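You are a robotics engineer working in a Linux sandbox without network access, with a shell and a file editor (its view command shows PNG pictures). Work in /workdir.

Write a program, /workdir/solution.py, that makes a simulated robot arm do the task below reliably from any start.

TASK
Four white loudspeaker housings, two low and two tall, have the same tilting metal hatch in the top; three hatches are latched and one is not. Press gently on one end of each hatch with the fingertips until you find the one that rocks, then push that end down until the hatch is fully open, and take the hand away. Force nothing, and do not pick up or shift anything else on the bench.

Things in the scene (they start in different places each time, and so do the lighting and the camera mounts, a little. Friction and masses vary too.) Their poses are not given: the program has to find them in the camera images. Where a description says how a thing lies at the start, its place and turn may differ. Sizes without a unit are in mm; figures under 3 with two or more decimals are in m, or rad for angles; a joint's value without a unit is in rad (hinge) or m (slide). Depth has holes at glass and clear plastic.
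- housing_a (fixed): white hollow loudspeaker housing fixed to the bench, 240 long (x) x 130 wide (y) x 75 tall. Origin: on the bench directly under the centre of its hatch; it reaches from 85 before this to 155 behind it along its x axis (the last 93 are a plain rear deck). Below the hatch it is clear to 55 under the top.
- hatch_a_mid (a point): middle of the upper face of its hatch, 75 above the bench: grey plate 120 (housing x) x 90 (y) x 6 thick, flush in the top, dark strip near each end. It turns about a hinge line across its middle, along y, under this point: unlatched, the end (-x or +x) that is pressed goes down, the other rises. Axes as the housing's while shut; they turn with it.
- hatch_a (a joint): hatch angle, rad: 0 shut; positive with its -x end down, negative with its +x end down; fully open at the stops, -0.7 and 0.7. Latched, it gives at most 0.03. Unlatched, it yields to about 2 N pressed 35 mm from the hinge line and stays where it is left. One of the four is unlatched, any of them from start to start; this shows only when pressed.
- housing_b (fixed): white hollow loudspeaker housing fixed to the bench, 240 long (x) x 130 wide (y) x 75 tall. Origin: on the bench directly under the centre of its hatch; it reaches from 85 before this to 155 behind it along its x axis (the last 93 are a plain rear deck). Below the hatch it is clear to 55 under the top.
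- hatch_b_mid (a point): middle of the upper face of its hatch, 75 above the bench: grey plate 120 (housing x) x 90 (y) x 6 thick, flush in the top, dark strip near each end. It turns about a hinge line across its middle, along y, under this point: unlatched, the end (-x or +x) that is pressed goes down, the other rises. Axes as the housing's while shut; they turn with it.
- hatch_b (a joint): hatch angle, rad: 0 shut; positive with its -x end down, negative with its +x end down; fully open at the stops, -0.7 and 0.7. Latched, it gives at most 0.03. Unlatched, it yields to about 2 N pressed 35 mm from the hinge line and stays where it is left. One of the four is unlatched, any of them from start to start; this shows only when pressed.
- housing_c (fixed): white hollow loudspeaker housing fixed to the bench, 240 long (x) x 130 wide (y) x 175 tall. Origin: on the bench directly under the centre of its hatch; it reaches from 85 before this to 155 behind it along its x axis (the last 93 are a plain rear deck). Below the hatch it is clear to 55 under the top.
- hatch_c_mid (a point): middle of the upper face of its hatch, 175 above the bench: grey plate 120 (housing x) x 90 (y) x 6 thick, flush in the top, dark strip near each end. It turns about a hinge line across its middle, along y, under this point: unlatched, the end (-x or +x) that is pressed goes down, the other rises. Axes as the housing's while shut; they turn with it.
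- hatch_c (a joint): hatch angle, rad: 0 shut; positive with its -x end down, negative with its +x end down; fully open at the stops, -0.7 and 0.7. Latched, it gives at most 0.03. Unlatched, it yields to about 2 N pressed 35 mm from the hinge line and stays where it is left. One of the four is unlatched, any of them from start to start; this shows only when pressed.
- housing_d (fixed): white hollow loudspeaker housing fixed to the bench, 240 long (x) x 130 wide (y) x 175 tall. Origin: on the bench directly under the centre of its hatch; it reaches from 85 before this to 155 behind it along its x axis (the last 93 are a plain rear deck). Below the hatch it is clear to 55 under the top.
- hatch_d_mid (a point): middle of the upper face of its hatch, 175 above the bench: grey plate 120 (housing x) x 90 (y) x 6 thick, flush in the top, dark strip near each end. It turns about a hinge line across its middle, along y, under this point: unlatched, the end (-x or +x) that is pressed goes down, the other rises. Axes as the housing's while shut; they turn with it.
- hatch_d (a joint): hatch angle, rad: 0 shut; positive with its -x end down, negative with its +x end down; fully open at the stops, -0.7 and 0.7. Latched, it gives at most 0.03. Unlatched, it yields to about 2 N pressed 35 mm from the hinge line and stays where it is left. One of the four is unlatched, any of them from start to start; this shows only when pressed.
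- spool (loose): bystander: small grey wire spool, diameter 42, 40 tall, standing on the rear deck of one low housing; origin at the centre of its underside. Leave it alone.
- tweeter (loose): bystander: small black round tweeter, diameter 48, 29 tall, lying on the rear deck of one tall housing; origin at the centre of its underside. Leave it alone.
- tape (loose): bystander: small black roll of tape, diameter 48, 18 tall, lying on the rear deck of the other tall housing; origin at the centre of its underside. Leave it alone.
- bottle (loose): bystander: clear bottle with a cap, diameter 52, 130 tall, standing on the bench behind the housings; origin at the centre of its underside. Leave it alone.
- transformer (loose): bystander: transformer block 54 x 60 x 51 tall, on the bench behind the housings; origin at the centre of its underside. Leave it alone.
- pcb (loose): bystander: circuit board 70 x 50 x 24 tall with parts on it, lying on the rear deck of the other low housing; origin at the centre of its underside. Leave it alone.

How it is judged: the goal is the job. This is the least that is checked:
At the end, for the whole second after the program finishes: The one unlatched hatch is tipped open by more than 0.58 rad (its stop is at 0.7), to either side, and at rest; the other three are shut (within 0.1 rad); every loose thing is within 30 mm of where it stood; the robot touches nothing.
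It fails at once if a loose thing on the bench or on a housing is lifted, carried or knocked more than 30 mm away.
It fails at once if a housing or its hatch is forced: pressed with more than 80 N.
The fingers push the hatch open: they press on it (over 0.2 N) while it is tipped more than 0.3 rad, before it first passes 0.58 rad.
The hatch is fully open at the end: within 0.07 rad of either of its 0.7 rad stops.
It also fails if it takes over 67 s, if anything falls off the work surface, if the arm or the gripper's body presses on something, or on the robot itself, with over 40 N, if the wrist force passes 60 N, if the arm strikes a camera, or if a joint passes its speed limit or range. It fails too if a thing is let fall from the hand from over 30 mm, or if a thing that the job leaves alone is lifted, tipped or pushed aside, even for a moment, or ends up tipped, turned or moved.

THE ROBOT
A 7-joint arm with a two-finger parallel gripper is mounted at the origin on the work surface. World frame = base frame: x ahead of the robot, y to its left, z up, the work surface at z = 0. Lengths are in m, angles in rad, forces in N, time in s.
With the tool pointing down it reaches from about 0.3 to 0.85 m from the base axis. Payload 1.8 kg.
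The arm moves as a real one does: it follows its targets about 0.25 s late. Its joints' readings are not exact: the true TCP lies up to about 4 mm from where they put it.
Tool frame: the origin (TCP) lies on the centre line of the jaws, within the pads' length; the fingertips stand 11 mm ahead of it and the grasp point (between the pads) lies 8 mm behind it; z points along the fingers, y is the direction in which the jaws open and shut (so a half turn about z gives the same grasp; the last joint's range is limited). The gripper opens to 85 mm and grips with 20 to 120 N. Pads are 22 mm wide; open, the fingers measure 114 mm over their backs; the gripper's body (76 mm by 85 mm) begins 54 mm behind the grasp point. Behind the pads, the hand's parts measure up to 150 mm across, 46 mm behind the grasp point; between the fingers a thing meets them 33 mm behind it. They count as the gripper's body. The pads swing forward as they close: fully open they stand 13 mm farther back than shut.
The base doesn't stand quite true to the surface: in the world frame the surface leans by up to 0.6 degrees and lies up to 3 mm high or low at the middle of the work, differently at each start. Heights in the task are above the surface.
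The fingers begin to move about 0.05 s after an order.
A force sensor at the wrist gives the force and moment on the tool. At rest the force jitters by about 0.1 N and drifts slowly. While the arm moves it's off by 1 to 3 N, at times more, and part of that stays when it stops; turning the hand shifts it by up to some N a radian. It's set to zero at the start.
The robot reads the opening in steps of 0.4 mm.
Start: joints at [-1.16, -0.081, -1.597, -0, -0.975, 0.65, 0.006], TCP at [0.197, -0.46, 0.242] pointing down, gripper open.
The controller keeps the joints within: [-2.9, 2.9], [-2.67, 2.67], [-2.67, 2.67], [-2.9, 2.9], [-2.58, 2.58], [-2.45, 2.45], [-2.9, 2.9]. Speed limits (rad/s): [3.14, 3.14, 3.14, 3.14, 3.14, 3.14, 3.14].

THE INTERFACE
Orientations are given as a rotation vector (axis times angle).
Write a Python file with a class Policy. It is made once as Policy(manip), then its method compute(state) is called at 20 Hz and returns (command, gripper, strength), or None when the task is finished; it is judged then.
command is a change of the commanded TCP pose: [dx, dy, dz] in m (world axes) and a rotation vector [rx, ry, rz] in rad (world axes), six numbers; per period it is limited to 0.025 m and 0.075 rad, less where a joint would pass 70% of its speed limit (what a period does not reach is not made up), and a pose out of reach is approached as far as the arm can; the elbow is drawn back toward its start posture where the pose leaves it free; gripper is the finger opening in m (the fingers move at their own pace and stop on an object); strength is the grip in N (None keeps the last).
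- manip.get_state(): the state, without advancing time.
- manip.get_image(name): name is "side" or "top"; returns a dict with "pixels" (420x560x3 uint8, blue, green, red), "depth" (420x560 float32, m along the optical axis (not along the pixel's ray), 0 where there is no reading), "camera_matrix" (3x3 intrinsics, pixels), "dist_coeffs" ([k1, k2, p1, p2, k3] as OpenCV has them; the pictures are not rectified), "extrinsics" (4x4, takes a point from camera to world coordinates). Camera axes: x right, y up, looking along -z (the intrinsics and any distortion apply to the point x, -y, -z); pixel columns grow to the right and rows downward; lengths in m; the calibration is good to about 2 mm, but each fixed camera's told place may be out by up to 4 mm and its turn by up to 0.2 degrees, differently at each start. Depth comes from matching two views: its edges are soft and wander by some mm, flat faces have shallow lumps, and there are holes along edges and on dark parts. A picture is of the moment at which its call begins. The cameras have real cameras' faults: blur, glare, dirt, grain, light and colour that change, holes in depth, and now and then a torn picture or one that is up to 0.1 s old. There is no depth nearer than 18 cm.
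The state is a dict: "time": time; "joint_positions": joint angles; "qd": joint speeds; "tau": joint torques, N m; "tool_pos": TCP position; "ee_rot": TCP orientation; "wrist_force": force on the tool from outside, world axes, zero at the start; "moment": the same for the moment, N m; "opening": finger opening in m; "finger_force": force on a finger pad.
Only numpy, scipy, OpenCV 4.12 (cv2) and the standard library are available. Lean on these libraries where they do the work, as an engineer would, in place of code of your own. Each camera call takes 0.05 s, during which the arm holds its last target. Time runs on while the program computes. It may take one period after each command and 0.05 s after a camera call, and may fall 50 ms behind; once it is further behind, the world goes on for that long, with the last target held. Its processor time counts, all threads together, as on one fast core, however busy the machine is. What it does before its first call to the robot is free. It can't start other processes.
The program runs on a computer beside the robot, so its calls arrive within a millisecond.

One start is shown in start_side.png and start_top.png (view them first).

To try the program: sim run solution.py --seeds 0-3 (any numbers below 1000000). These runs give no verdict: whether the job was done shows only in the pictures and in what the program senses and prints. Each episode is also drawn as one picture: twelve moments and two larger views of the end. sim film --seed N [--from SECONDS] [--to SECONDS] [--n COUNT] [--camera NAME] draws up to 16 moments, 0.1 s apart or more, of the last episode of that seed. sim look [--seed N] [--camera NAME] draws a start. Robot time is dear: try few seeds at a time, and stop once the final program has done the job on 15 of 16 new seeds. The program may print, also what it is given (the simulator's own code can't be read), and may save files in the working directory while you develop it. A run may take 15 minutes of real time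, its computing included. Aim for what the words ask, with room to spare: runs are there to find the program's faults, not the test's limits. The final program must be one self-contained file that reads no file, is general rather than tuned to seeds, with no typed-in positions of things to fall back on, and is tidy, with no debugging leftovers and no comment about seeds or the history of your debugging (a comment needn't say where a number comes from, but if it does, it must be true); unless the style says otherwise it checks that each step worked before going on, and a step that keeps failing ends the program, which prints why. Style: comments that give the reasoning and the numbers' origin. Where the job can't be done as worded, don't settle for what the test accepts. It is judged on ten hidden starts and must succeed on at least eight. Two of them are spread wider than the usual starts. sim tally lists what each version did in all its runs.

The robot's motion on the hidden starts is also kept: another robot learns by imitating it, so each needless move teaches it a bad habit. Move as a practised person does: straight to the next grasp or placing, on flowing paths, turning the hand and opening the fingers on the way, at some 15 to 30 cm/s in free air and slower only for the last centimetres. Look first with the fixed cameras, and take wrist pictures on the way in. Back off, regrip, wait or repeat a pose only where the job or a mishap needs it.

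View /workdir/start_side.png

View /workdir/start_top.png

```bash
cd /workdir; ls -la; sim --help; sim run --help; sim look --help; sim film --help; python3 -V; nproc
```

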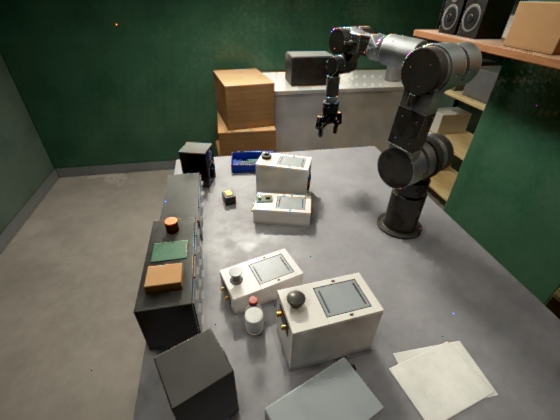

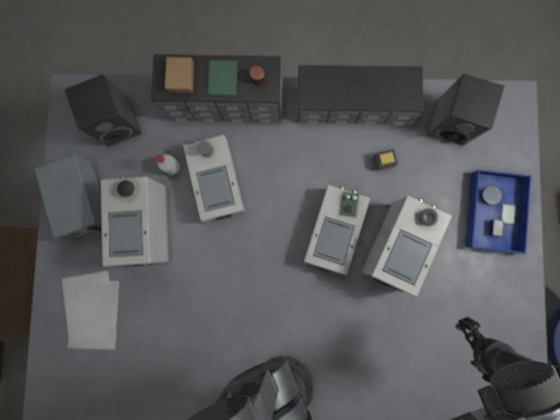

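```text
total 544
drwxr-xr-x  3 agent agent   4096 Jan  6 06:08 .
drwxr-xr-x 23 root  root    4096 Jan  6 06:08 ..
drwxr-xr-x  2 agent agent   4096 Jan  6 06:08 pics
-rw-r--r--  1 agent agent 273179 Jan  1  1970 start_side.png
-rw-r--r--  1 agent agent 267874 Jan  1  1970 start_top.png
usage: sim [-h] {run,look,film,tally} ...

positional arguments:
  {run,look,film,tally}

options:
  -h, --help            show this help message and exit
usage: sim run [-h] [--seeds SEEDS] [--film] program

positional arguments:
  program

options:
  -h, --help     show this help message and exit
  --seeds SEEDS
  --film
usage: sim look [-h] [--seed SEED] [--camera CAMERA]

options:
  -h, --help       show this help message and exit
  --seed SEED
  --camera CAMERA
usage: sim film [-h] [--seed SEED] [--from START] [--to STOP] [--n N]
                [--camera CAMERA]

options:
  -h, --help       show this help message and exit
  --seed SEED
  --from START
  --to STOP
  --n N
  --camera CAMERA
Python 3.13.15
4
```

```bash
cd /workdir; mkdir -p data; cat > cap.py <<'E'
import pickle, time, numpy as np
class Policy:
    def __init__(s, m):
        s.m=m
    def compute(s, st):
        d={'st':st,'top':[s.m.get_image('top') for _ in range(3)],'side':[s.m.get_image('side') for _ in range(3)]}
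        import os
        n=len([f for f in os.listdir('/workdir/data') if f.startswith('c')])
        pickle.dump(d,open('/workdir/data/c%02d.pkl'%n,'wb'))
        print(n)
        if n==0:
            print(st)
            for k in('top','side'): print({a:b for a,b in d[k][0].items() if a not in('pixels','depth')})
        return None
E
sim run cap.py --seeds 0; ls data pics
```

```text
seed 0: ran (1.6 s)
  peaks (forces smoothed over 0.04 s; joint_speed as a share of its limit): {'wrist_N': 0.9, 'joint_speed': 0.01}
  printed:
    0
    {'time': 0.0, 'joint_positions': array([-1.15980615e+00, -7.58408231e-02, -1.60900452e+00,  1.30251017e-03,
           -9.77286837e-01,  6.50462184e-01,  6.20986938e-03]), 'qd': array([-2.97576716e-03,  1.90477298e-02, -3.38372626e-02,  4.08718892e-03,
           -1.00998259e-02,  1.12783128e-02,  2.46281787e-05]), 'tau': array([-1.23729175e-01, -3.34535728e+01,  3.70137270e+01, -1.73716657e+00,
            2.24053277e+00, -3.60297824e-03,  5.59252886e-03]), 'tool_pos': array([ 0.19498228, -0.4537709 ,  0.233226  ]), 'ee_rot': array([-2.61290304,  1.72303176,  0.02423348]), 'wrist_force': array([0., 0., 0.]), 'moment': array([-0.00439479, -0.00284271, -0.00661046]), 'finger_force': 0.0, 'opening': 0.08547}
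    {'camera_matrix': array([[401.74166667,   0.        , 279.5       ],
           [  0.        , 401.74166667, 209.5       ],
           [  0.        ,   0.        ,   1.        ]]), 'dist_coeffs': array([-0.,  0.,  0.,  0.,  0.]), 'extrinsics': array([[-0.00591158,  0.99225457, -0.12408029,  0.39610299],
           [-0.99997659, -0.00629356, -0.00268673, -0.01043234],
           [-0.00344682,  0.1240615 ,  0.99226854,  1.25752679],
           [ 0.        ,  0.        ,  0.        ,  1.        ]])}
    {'camera_matrix': array([[306.31416667,   0.        , 278.45      ],
           [  0.        , 306.31416667, 210.12416667],
           [  0.        ,   0.        ,   1.        ]]), 'dist_coeffs': array([0., 0., 0., 0., 0.]), 'extrinsics': array([[-0.97948504, -0.10468781,  0.17219037,  0.73719527],
           [ 0.20077444, -0.58024797,  0.7893047 ,  0.89554336],
           [ 0.01728253,  0.80768357,  0.58936284,  0.79900791],
           [ 0.        ,  0.        ,  0.        ,  1.        ]])}
1 run
data:
c00.pkl

pics:
```

```bash
cd /workdir; sim run cap.py --seeds 1-11 | grep -v peaks | tr '\n' ' '; cat > v.py <<'E'
import pickle,cv2,numpy as np,glob
fs=sorted(glob.glob('data/c*.pkl'))
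ims=[pickle.load(open(f,'rb'))['top'][0]['pixels'] for f in fs]
cv2.imwrite('tops.png',np.vstack([np.hstack(ims[i:i+3]) for i in range(0,12,3)]))
ims=[pickle.load(open(f,'rb'))['side'][0]['pixels'] for f in fs]
cv2.imwrite('sides.png',np.vstack([np.hstack(ims[i:i+3]) for i in range(0,12,3)]))
d=pickle.load(open(fs[0],'rb'))
o=[]
for k in('top','side'):
    im=d[k][0];K=im['camera_matrix'];T=im['extrinsics'];z=im['depth']
    v,u=np.mgrid[:420,:560]
    P=np.stack([(u-K[0,2])/K[0,0]*z,-(v-K[1,2])/K[1,1]*z,-z],-1)@T[:3,:3].T+T[:3,3]
    c=cv2.applyColorMap(np.clip((P[...,2]+.02)/.22*255,0,255).astype('u1'),cv2.COLORMAP_TURBO);c[z==0]=0
    o.append(np.hstack([im['pixels'],c]))
cv2.imwrite('d.png',cv2.resize(np.vstack(o),None,fx=1.7,fy=1.7,interpolation=cv2.INTER_CUBIC))
E
python3 v.py
```

View /workdir/tops.png

View /workdir/d.png

View /workdir/sides.png

```text
seed 1: ran (1.6 s)   printed:     2 seed 2: ran (1.6 s)   printed:     4 seed 3: ran (1.6 s)   printed:     1 seed 4: ran (1.6 s)   printed:     3 seed 5: ran (1.6 s)   printed:     6 seed 6: ran (1.6 s)   printed:     5 seed 7: ran (1.6 s)   printed:     7 seed 8: ran (1.6 s)   printed:     8 seed 9: ran (1.6 s)   printed:     9 seed 10: ran (1.6 s)   printed:     11 seed 11: ran (1.6 s)   printed:     10 11 run
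```

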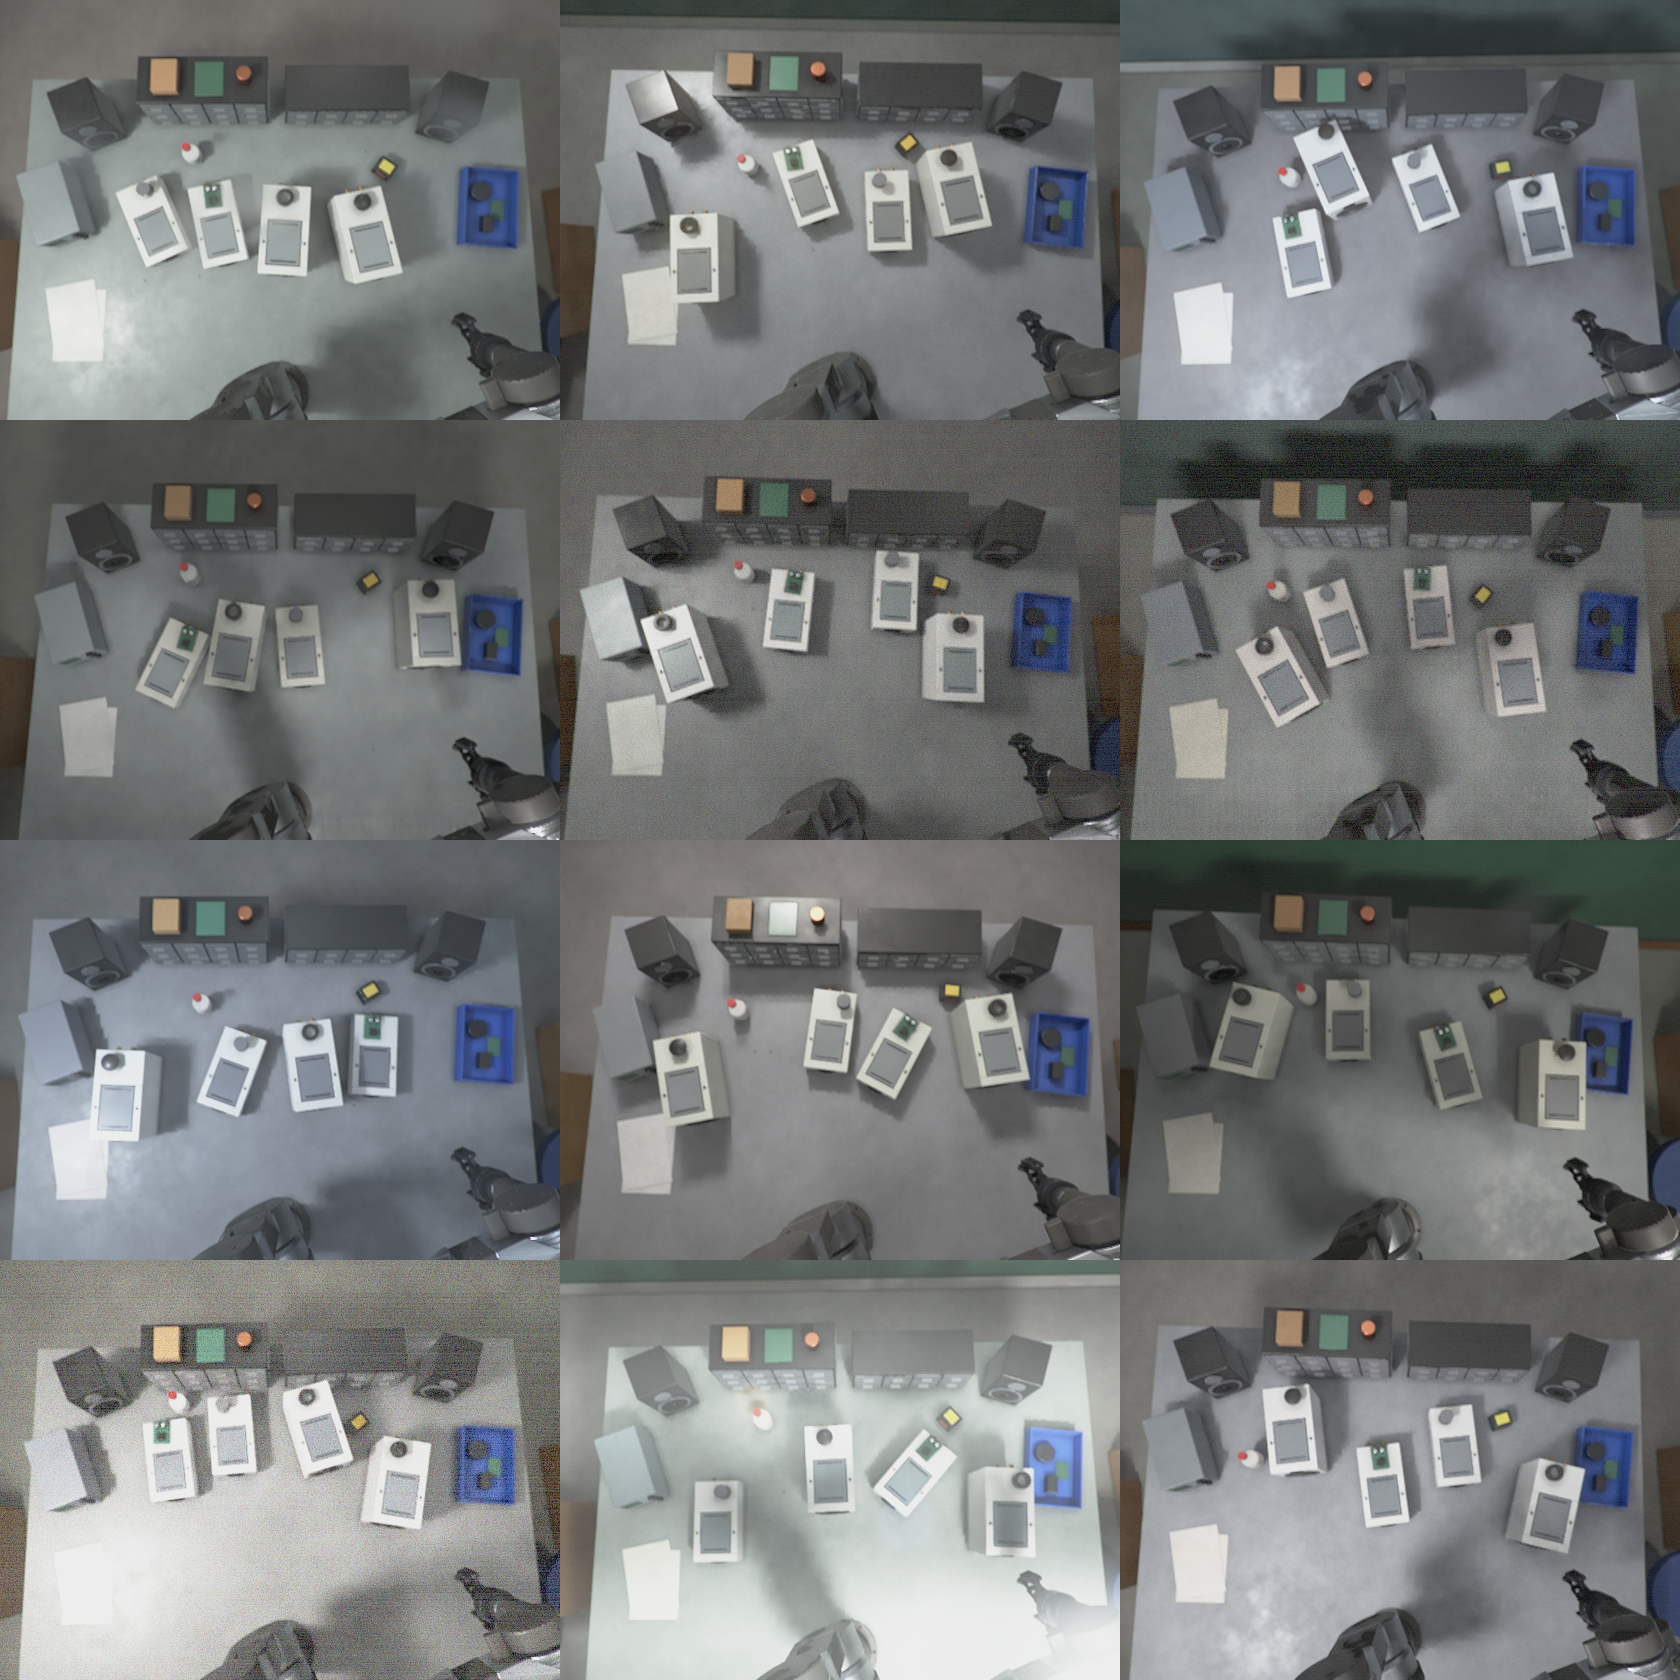

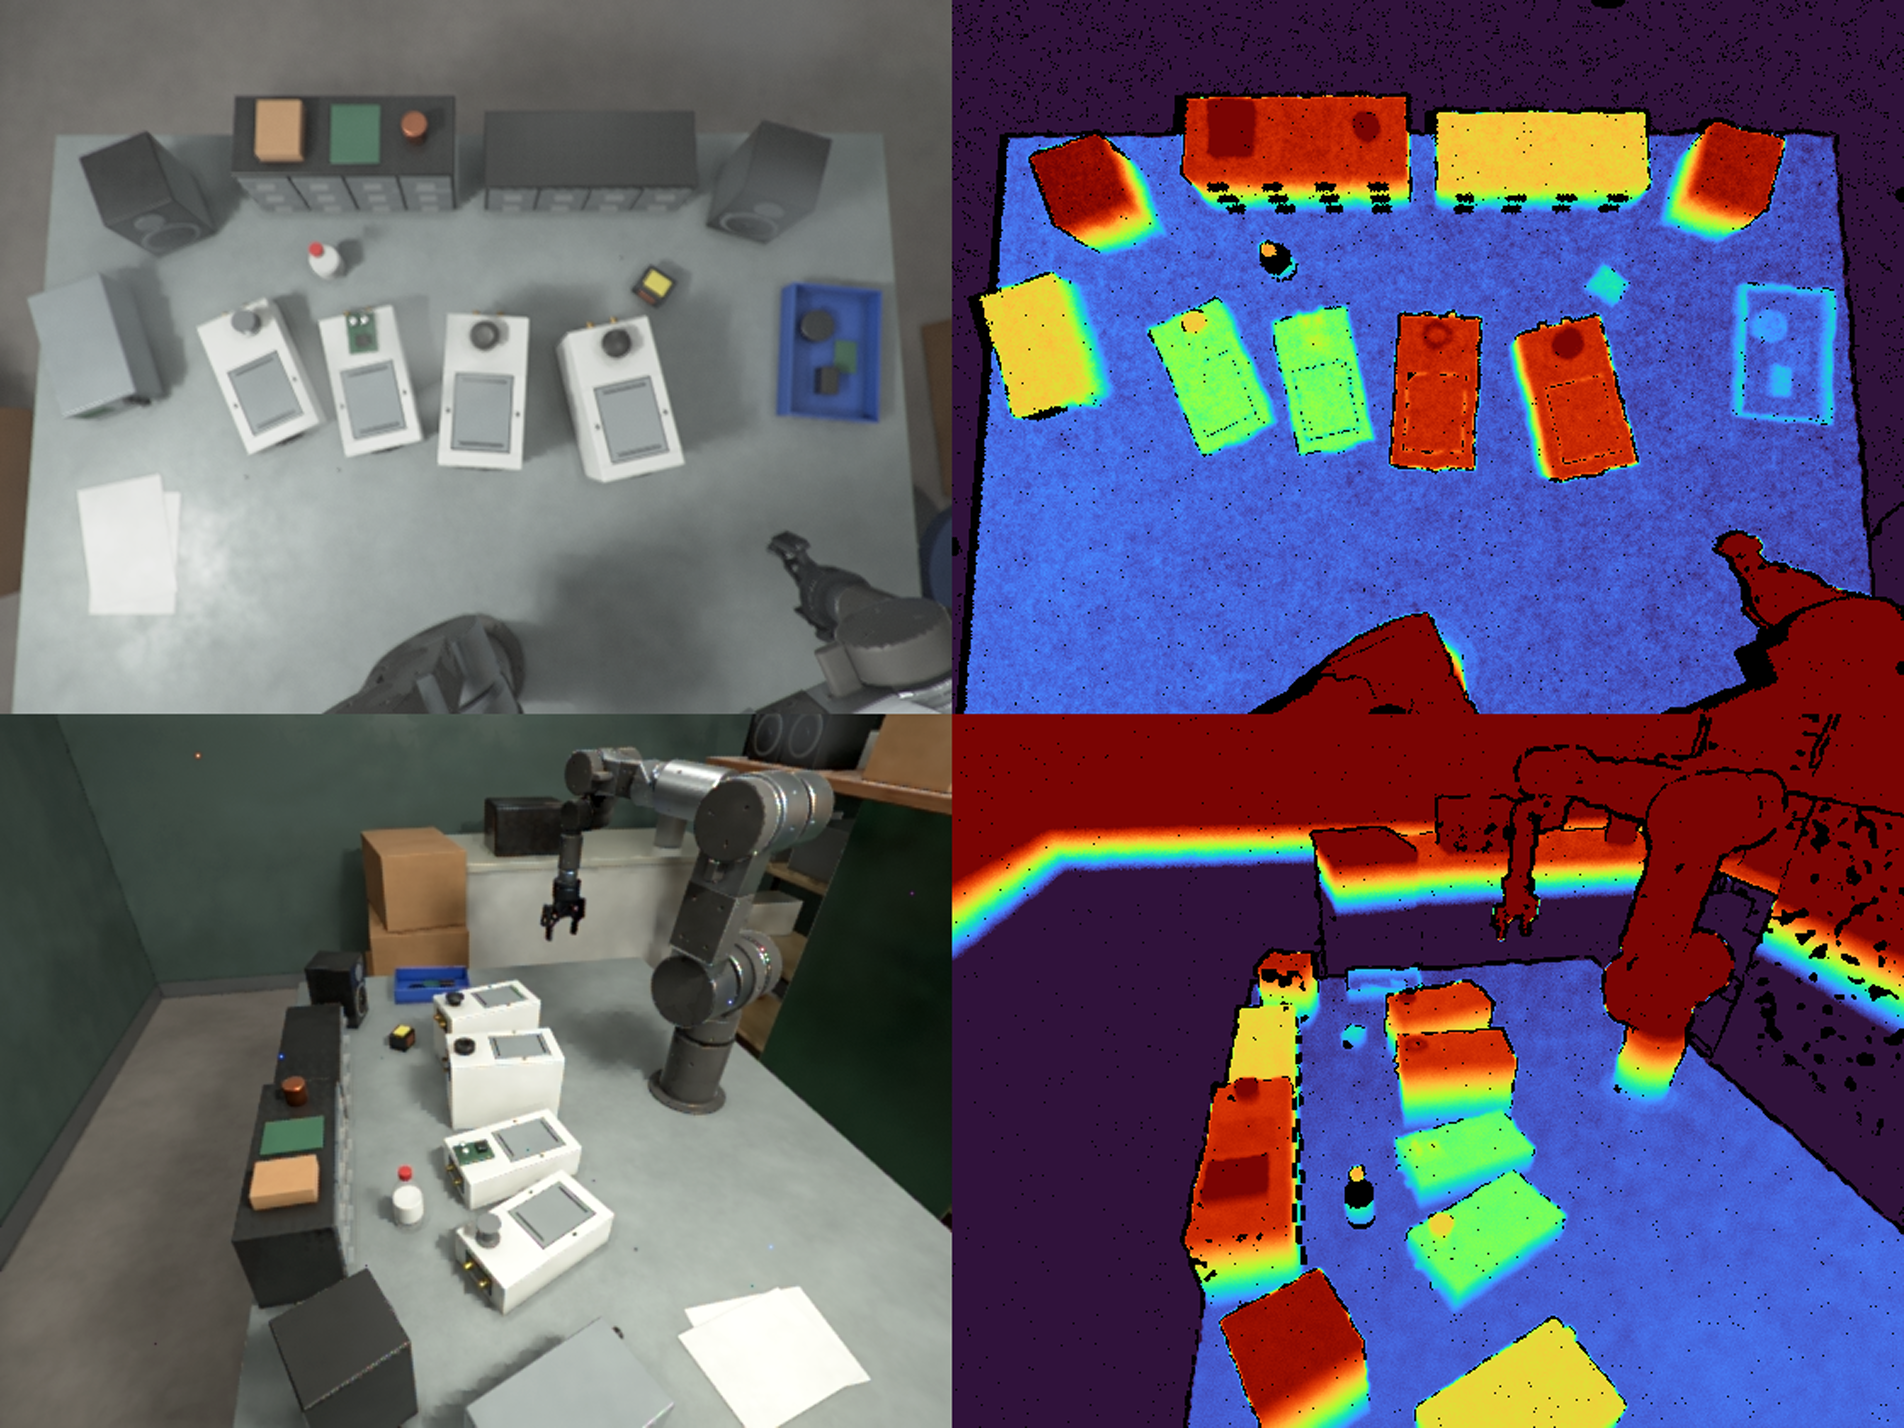

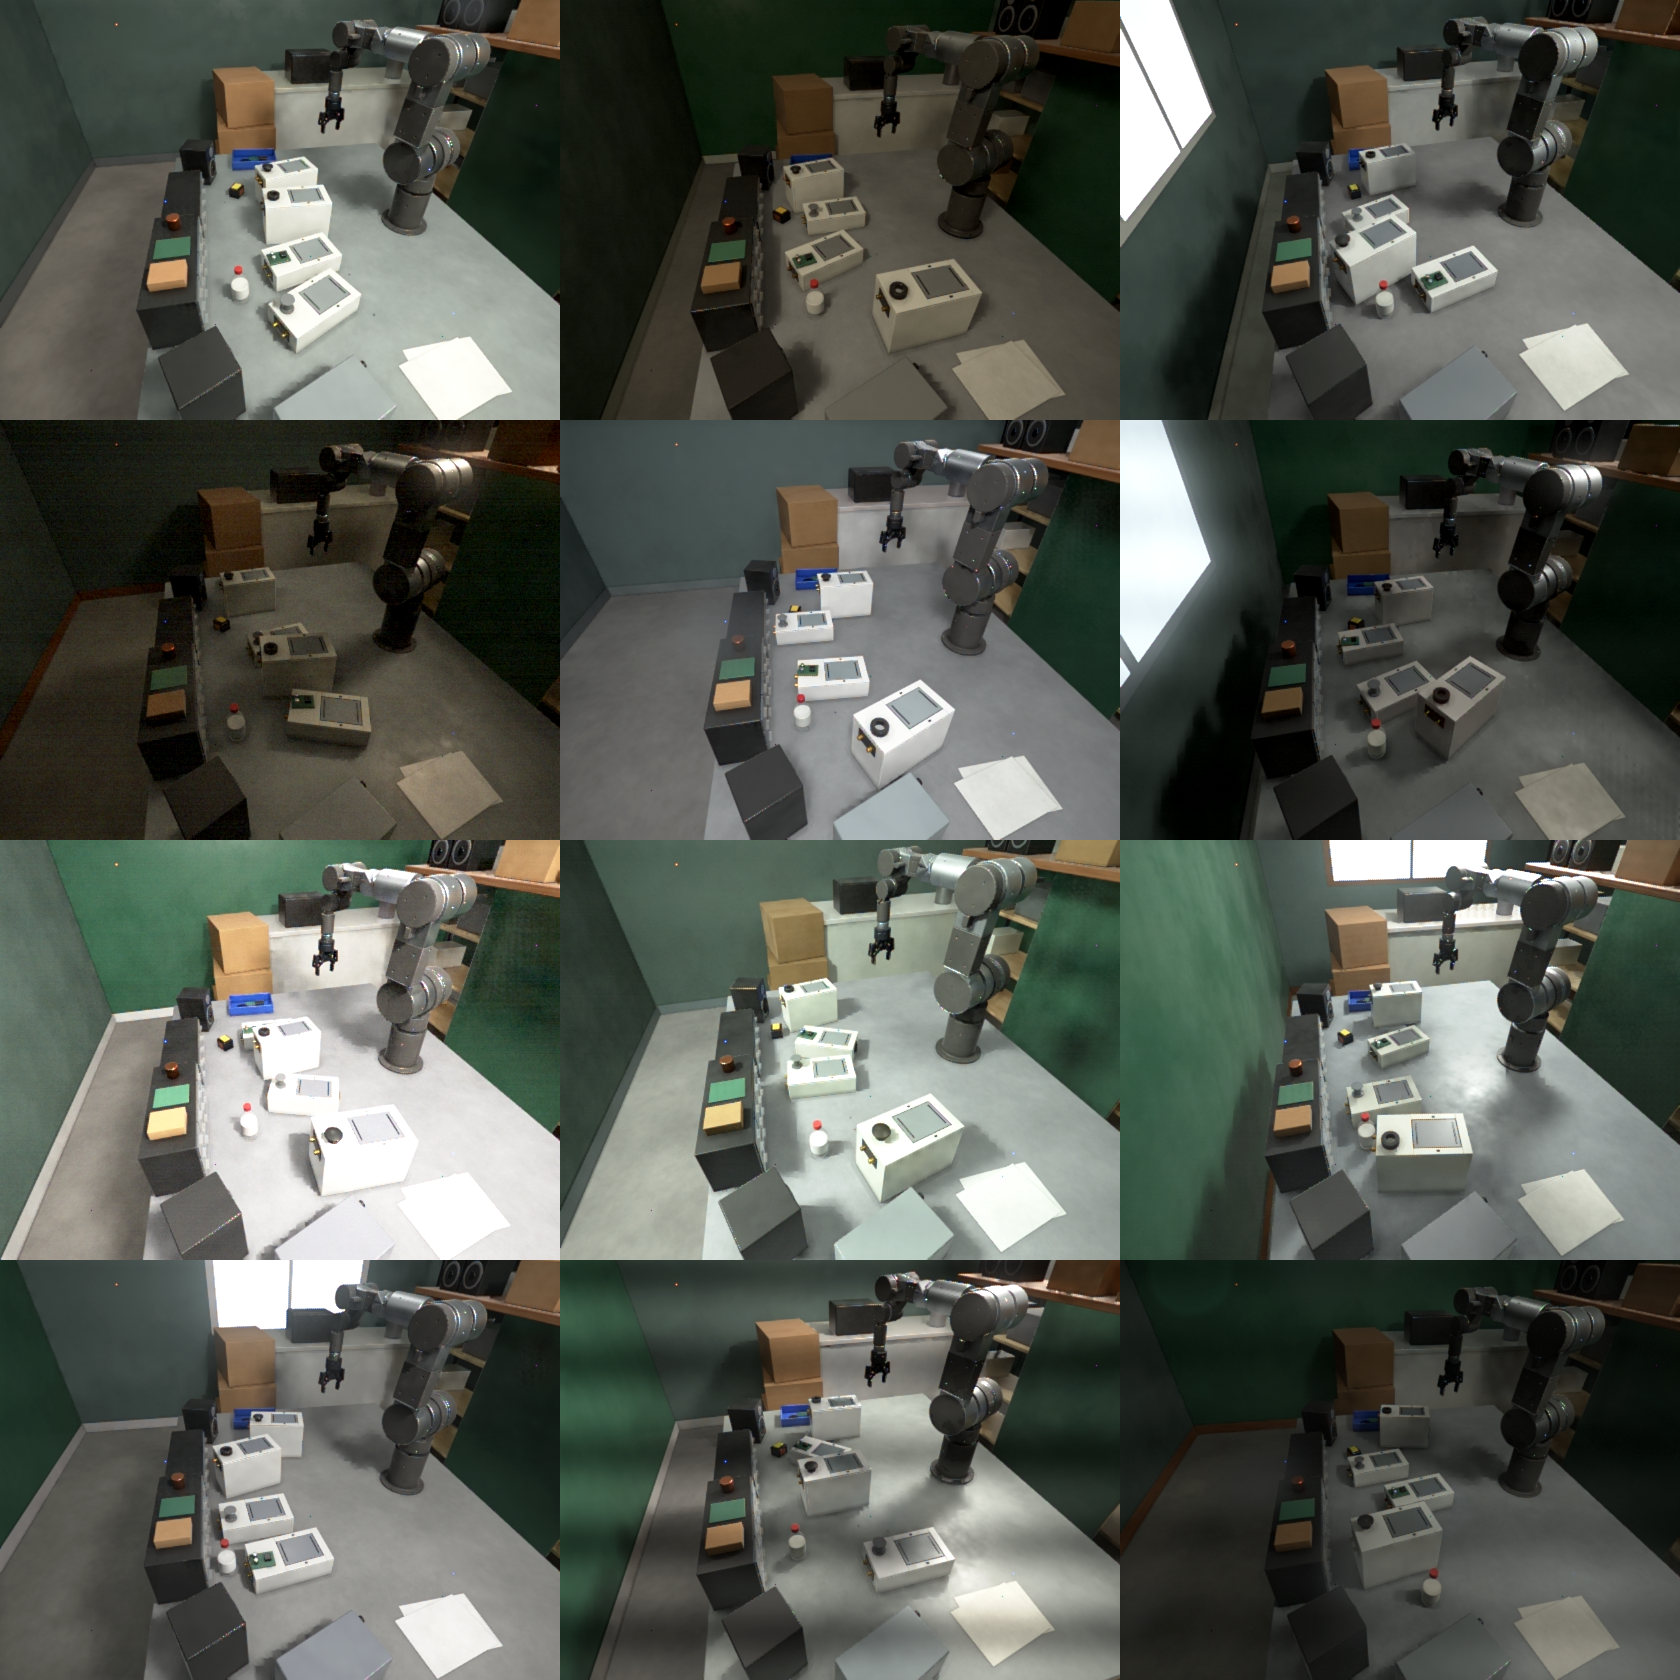

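```bash
cd /workdir; cat > p0.py <<'E'
import pickle,cv2,numpy as np,glob,time
def cloud(im):
    K=im['camera_matrix'];T=im['extrinsics'];z=im['depth']
    v,u=np.mgrid[:420,:560]
    return np.stack([(u-K[0,2])/K[0,0]*z,-(v-K[1,2])/K[1,1]*z,-z],-1)@T[:3,:3].T+T[:3,3]
def proj(im,P):
    K=im['camera_matrix'];T=im['extrinsics']
    c=(P-T[:3,3])@T[:3,:3]
    return (K[0,2]+K[0,0]*c[...,0]/-c[...,2]).astype('f4'),(K[1,2]+K[1,1]*c[...,1]/c[...,2]).astype('f4')
rows=[]
for f in sorted(glob.glob('data/c*.pkl')):
    d=pickle.load(open(f,'rb'));im=d['top'][0];P=cloud(im)
    print(f,im['dist_coeffs'],d['side'][0]['dist_coeffs'],d['st']['tool_pos'].round(4))
    ok=(im['depth']>0)
    m=ok&(abs(P[...,2])<.025)
    for t in(.025,.008,.005):
        A=np.c_[P[m][:,:2],np.ones(m.sum())];pl=np.linalg.lstsq(A,P[m][:,2],rcond=None)[0]
        H=P[...,2]-P[...,:2]@pl[:2]-pl[2];m=ok&(abs(H)<t)
    print('  plane',pl.round(4),H[m].std().round(4))
    row=[]
    for h in(.075,.175):
        m=cv2.morphologyEx((ok&(abs(H-h)<.012)).astype('u1'),cv2.MORPH_CLOSE,np.ones((3,3)))
        m=cv2.morphologyEx(m,cv2.MORPH_OPEN,np.ones((5,5)))
        n,l=cv2.connectedComponents(m)
        for i in range(1,n):
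            q=(l==i)&ok&(abs(H-h)<.012)
            if q.sum()<1500: continue
            c,s,a=cv2.minAreaRect(P[q][:,:2].astype('f4'))
            if s[0]<s[1]: s=s[::-1];a-=90
            if not(.2<s[0]<.28 and s[1]<.16): continue
            print('   ',h,np.round(c,3),np.round(s,3),round(a),(np.median(H[q])-h).round(4))
            a=np.radians(a);Y,X=np.mgrid[-.08:.08:.001,-.135:.135:.001]
            x=c[0]+X*np.cos(a)-Y*np.sin(a);y=c[1]+X*np.sin(a)+Y*np.cos(a)
            row.append(cv2.remap(im['pixels'],*proj(im,np.stack([x,y,h+pl[0]*x+pl[1]*y+pl[2]],-1)),cv2.INTER_CUBIC))
    while len(row)<4: row.append(row[0]*0)
    rows.append(np.hstack(row[:4]))
cv2.imwrite('r.png',np.vstack(rows))
E
python3 p0.py
```

View /workdir/r.png

```text
data/c00.pkl [-0.  0.  0.  0.  0.] [0. 0. 0. 0. 0.] [ 0.195  -0.4538  0.2332]
  plane [0.0001 0.0068 0.0035] 0.0025
    0.075 [0.514 0.37 ] [0.242 0.135] 25 -0.0008
    0.075 [0.503 0.178] [0.243 0.13 ] 13 -0.0008
    0.175 [ 0.477 -0.02 ] [0.239 0.128] -3 -0.0003
    0.175 [ 0.465 -0.244] [0.24  0.135] 13 -0.0005
data/c01.pkl [-0.  0.  0.  0.  0.] [0. 0. 0. 0. 0.] [ 0.195  -0.4538  0.2332]
  plane [ 0.0102  0.0006 -0.0038] 0.0025
    0.075 [0.601 0.127] [0.246 0.128] 22 -0.0008
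    0.075 [ 0.524 -0.126] [0.241 0.129] 4 -0.0005
    0.175 [ 0.581 -0.308] [0.239 0.133] 13 -0.0009
    0.175 [0.371 0.414] [0.238 0.136] 4 -0.0009
data/c02.pkl [-0.  0.  0.  0.  0.] [0. 0. 0. 0. 0.] [ 0.1949 -0.4538  0.2332]
  plane [-0.0089  0.0031  0.007 ] 0.0025
    0.075 [ 0.611 -0.076] [0.244 0.129] 20 -0.0015
    0.075 [0.42  0.302] [0.238 0.133] 9 -0.0008
    0.175 [0.657 0.198] [0.245 0.127] 23 -0.0013
    0.175 [ 0.498 -0.382] [0.242 0.133] 9 -0.0017
data/c03.pkl [-0.  0.  0.  0.  0.] [0. 0. 0. 0. 0.] [ 0.1949 -0.4538  0.2332]
  plane [-0.0068 -0.0024  0.0009] 0.0026
    0.075 [ 0.5   -0.049] [0.24  0.129] 6 -0.0003
    0.075 [0.445 0.339] [0.239 0.134] -22 -0.0002
    0.175 [ 0.561 -0.418] [0.239 0.135] 1 -0.0003
    0.175 [0.492 0.139] [0.241 0.133] -8 -0.0004
data/c04.pkl [-0.  0.  0.  0.  0.] [0. 0. 0. 0. 0.] [ 0.1968 -0.458   0.2392]
  plane [ 0.0049  0.0064 -0.0033] 0.0026
    0.075 [ 0.672 -0.18 ] [0.243 0.13 ] -2 -0.0009
    0.075 [0.607 0.149] [0.243 0.13 ] -6 -0.0002
    0.175 [0.46 0.44] [0.242 0.136] 22 -0.0003
    0.175 [ 0.462 -0.338] [0.242 0.138] -3 -0.0005
data/c05.pkl [-0.  0.  0.  0.  0.] [0. 0. 0. 0. 0.] [ 0.1968 -0.458   0.2392]
  plane [-0.0062 -0.0015  0.0096] 0.0025
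    0.075 [ 0.618 -0.097] [0.242 0.128] 6 -0.0005
    0.075 [0.567 0.184] [0.239 0.129] 19 -0.0016
    0.175 [ 0.435 -0.322] [0.242 0.131] 6 -0.0014
    0.175 [0.406 0.322] [0.242 0.134] 30 -0.0013
data/c06.pkl [-0.  0.  0.  0.  0.] [0. 0. 0. 0. 0.] [ 0.195  -0.4538  0.2332]
  plane [-0.      0.0088 -0.0024] 0.0025
    0.075 [ 0.511 -0.289] [0.243 0.132] -4 -0.0008
    0.075 [0.469 0.14 ] [0.243 0.13 ] -22 -0.0009
    0.175 [ 0.479 -0.093] [0.236 0.128] 7 -0.0005
    0.175 [0.408 0.436] [0.237 0.137] -2 -0.0001
data/c07.pkl [-0.  0.  0.  0.  0.] [0. 0. 0. 0. 0.] [ 0.195  -0.4538  0.2332]
  plane [ 0.0068  0.007  -0.0013] 0.0025
    0.075 [0.598 0.048] [0.238 0.127] -5 -0.0005
    0.075 [ 0.534 -0.144] [0.244 0.127] -27 -0.0006
    0.175 [ 0.567 -0.412] [0.239 0.136] 11 -0.0008
    0.175 [0.433 0.44 ] [0.245 0.137] 14 -0.0011
data/c08.pkl [-0.  0.  0.  0.  0.] [0. 0. 0. 0. 0.] [ 0.1949 -0.4538  0.2332]
  plane [-0.0034 -0.0004  0.0027] 0.0025
    0.075 [0.629 0.145] [0.242 0.128] 2 -0.0006
    0.075 [ 0.499 -0.167] [0.243 0.131] 16 -0.0009
    0.175 [0.576 0.415] [0.24  0.139] -12 -0.0008
    0.175 [ 0.448 -0.46 ] [0.237 0.137] -3 -0.0008
data/c09.pkl [-0.  0.  0.  0.  0.] [0. 0. 0. 0. 0.] [ 0.1968 -0.458   0.2392]
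  plane [-0.006  -0.0039  0.0015] 0.0025
    0.075 [0.665 0.146] [0.242 0.127] 4 -0.0006
    0.075 [0.59  0.338] [0.245 0.129] 6 -0.0007
    0.175 [ 0.661 -0.11 ] [0.24 0.13] 16 -0.0012
    0.175 [ 0.495 -0.336] [0.238 0.134] -11 -0.0009
data/c10.pkl [-0.  0.  0.  0.  0.] [0. 0. 0. 0. 0.] [ 0.195  -0.4538  0.2332]
  plane [ 0.0019 -0.0041  0.0024] 0.0026
    0.075 [ 0.529 -0.213] [0.245 0.128] -41 -0.0007
    0.075 [0.388 0.39 ] [0.237 0.134] 1 -0.0008
    0.175 [0.531 0.044] [0.237 0.127] 2 -0.0013
    0.175 [ 0.41  -0.448] [0.238 0.134] -2 -0.0013
data/c11.pkl [-0.  0.  0.  0.  0.] [0. 0. 0. 0. 0.] [ 0.1968 -0.458   0.2392]
  plane [-0.0072  0.006   0.0067] 0.0026
    0.075 [ 0.6   -0.177] [0.243 0.131] 8 -0.001
    0.075 [0.473 0.039] [0.238 0.126] 9 -0.001
    0.175 [0.617 0.3  ] [0.242 0.132] 8 -0.0013
    0.175 [ 0.425 -0.438] [0.238 0.135] -12 -0.0008
```

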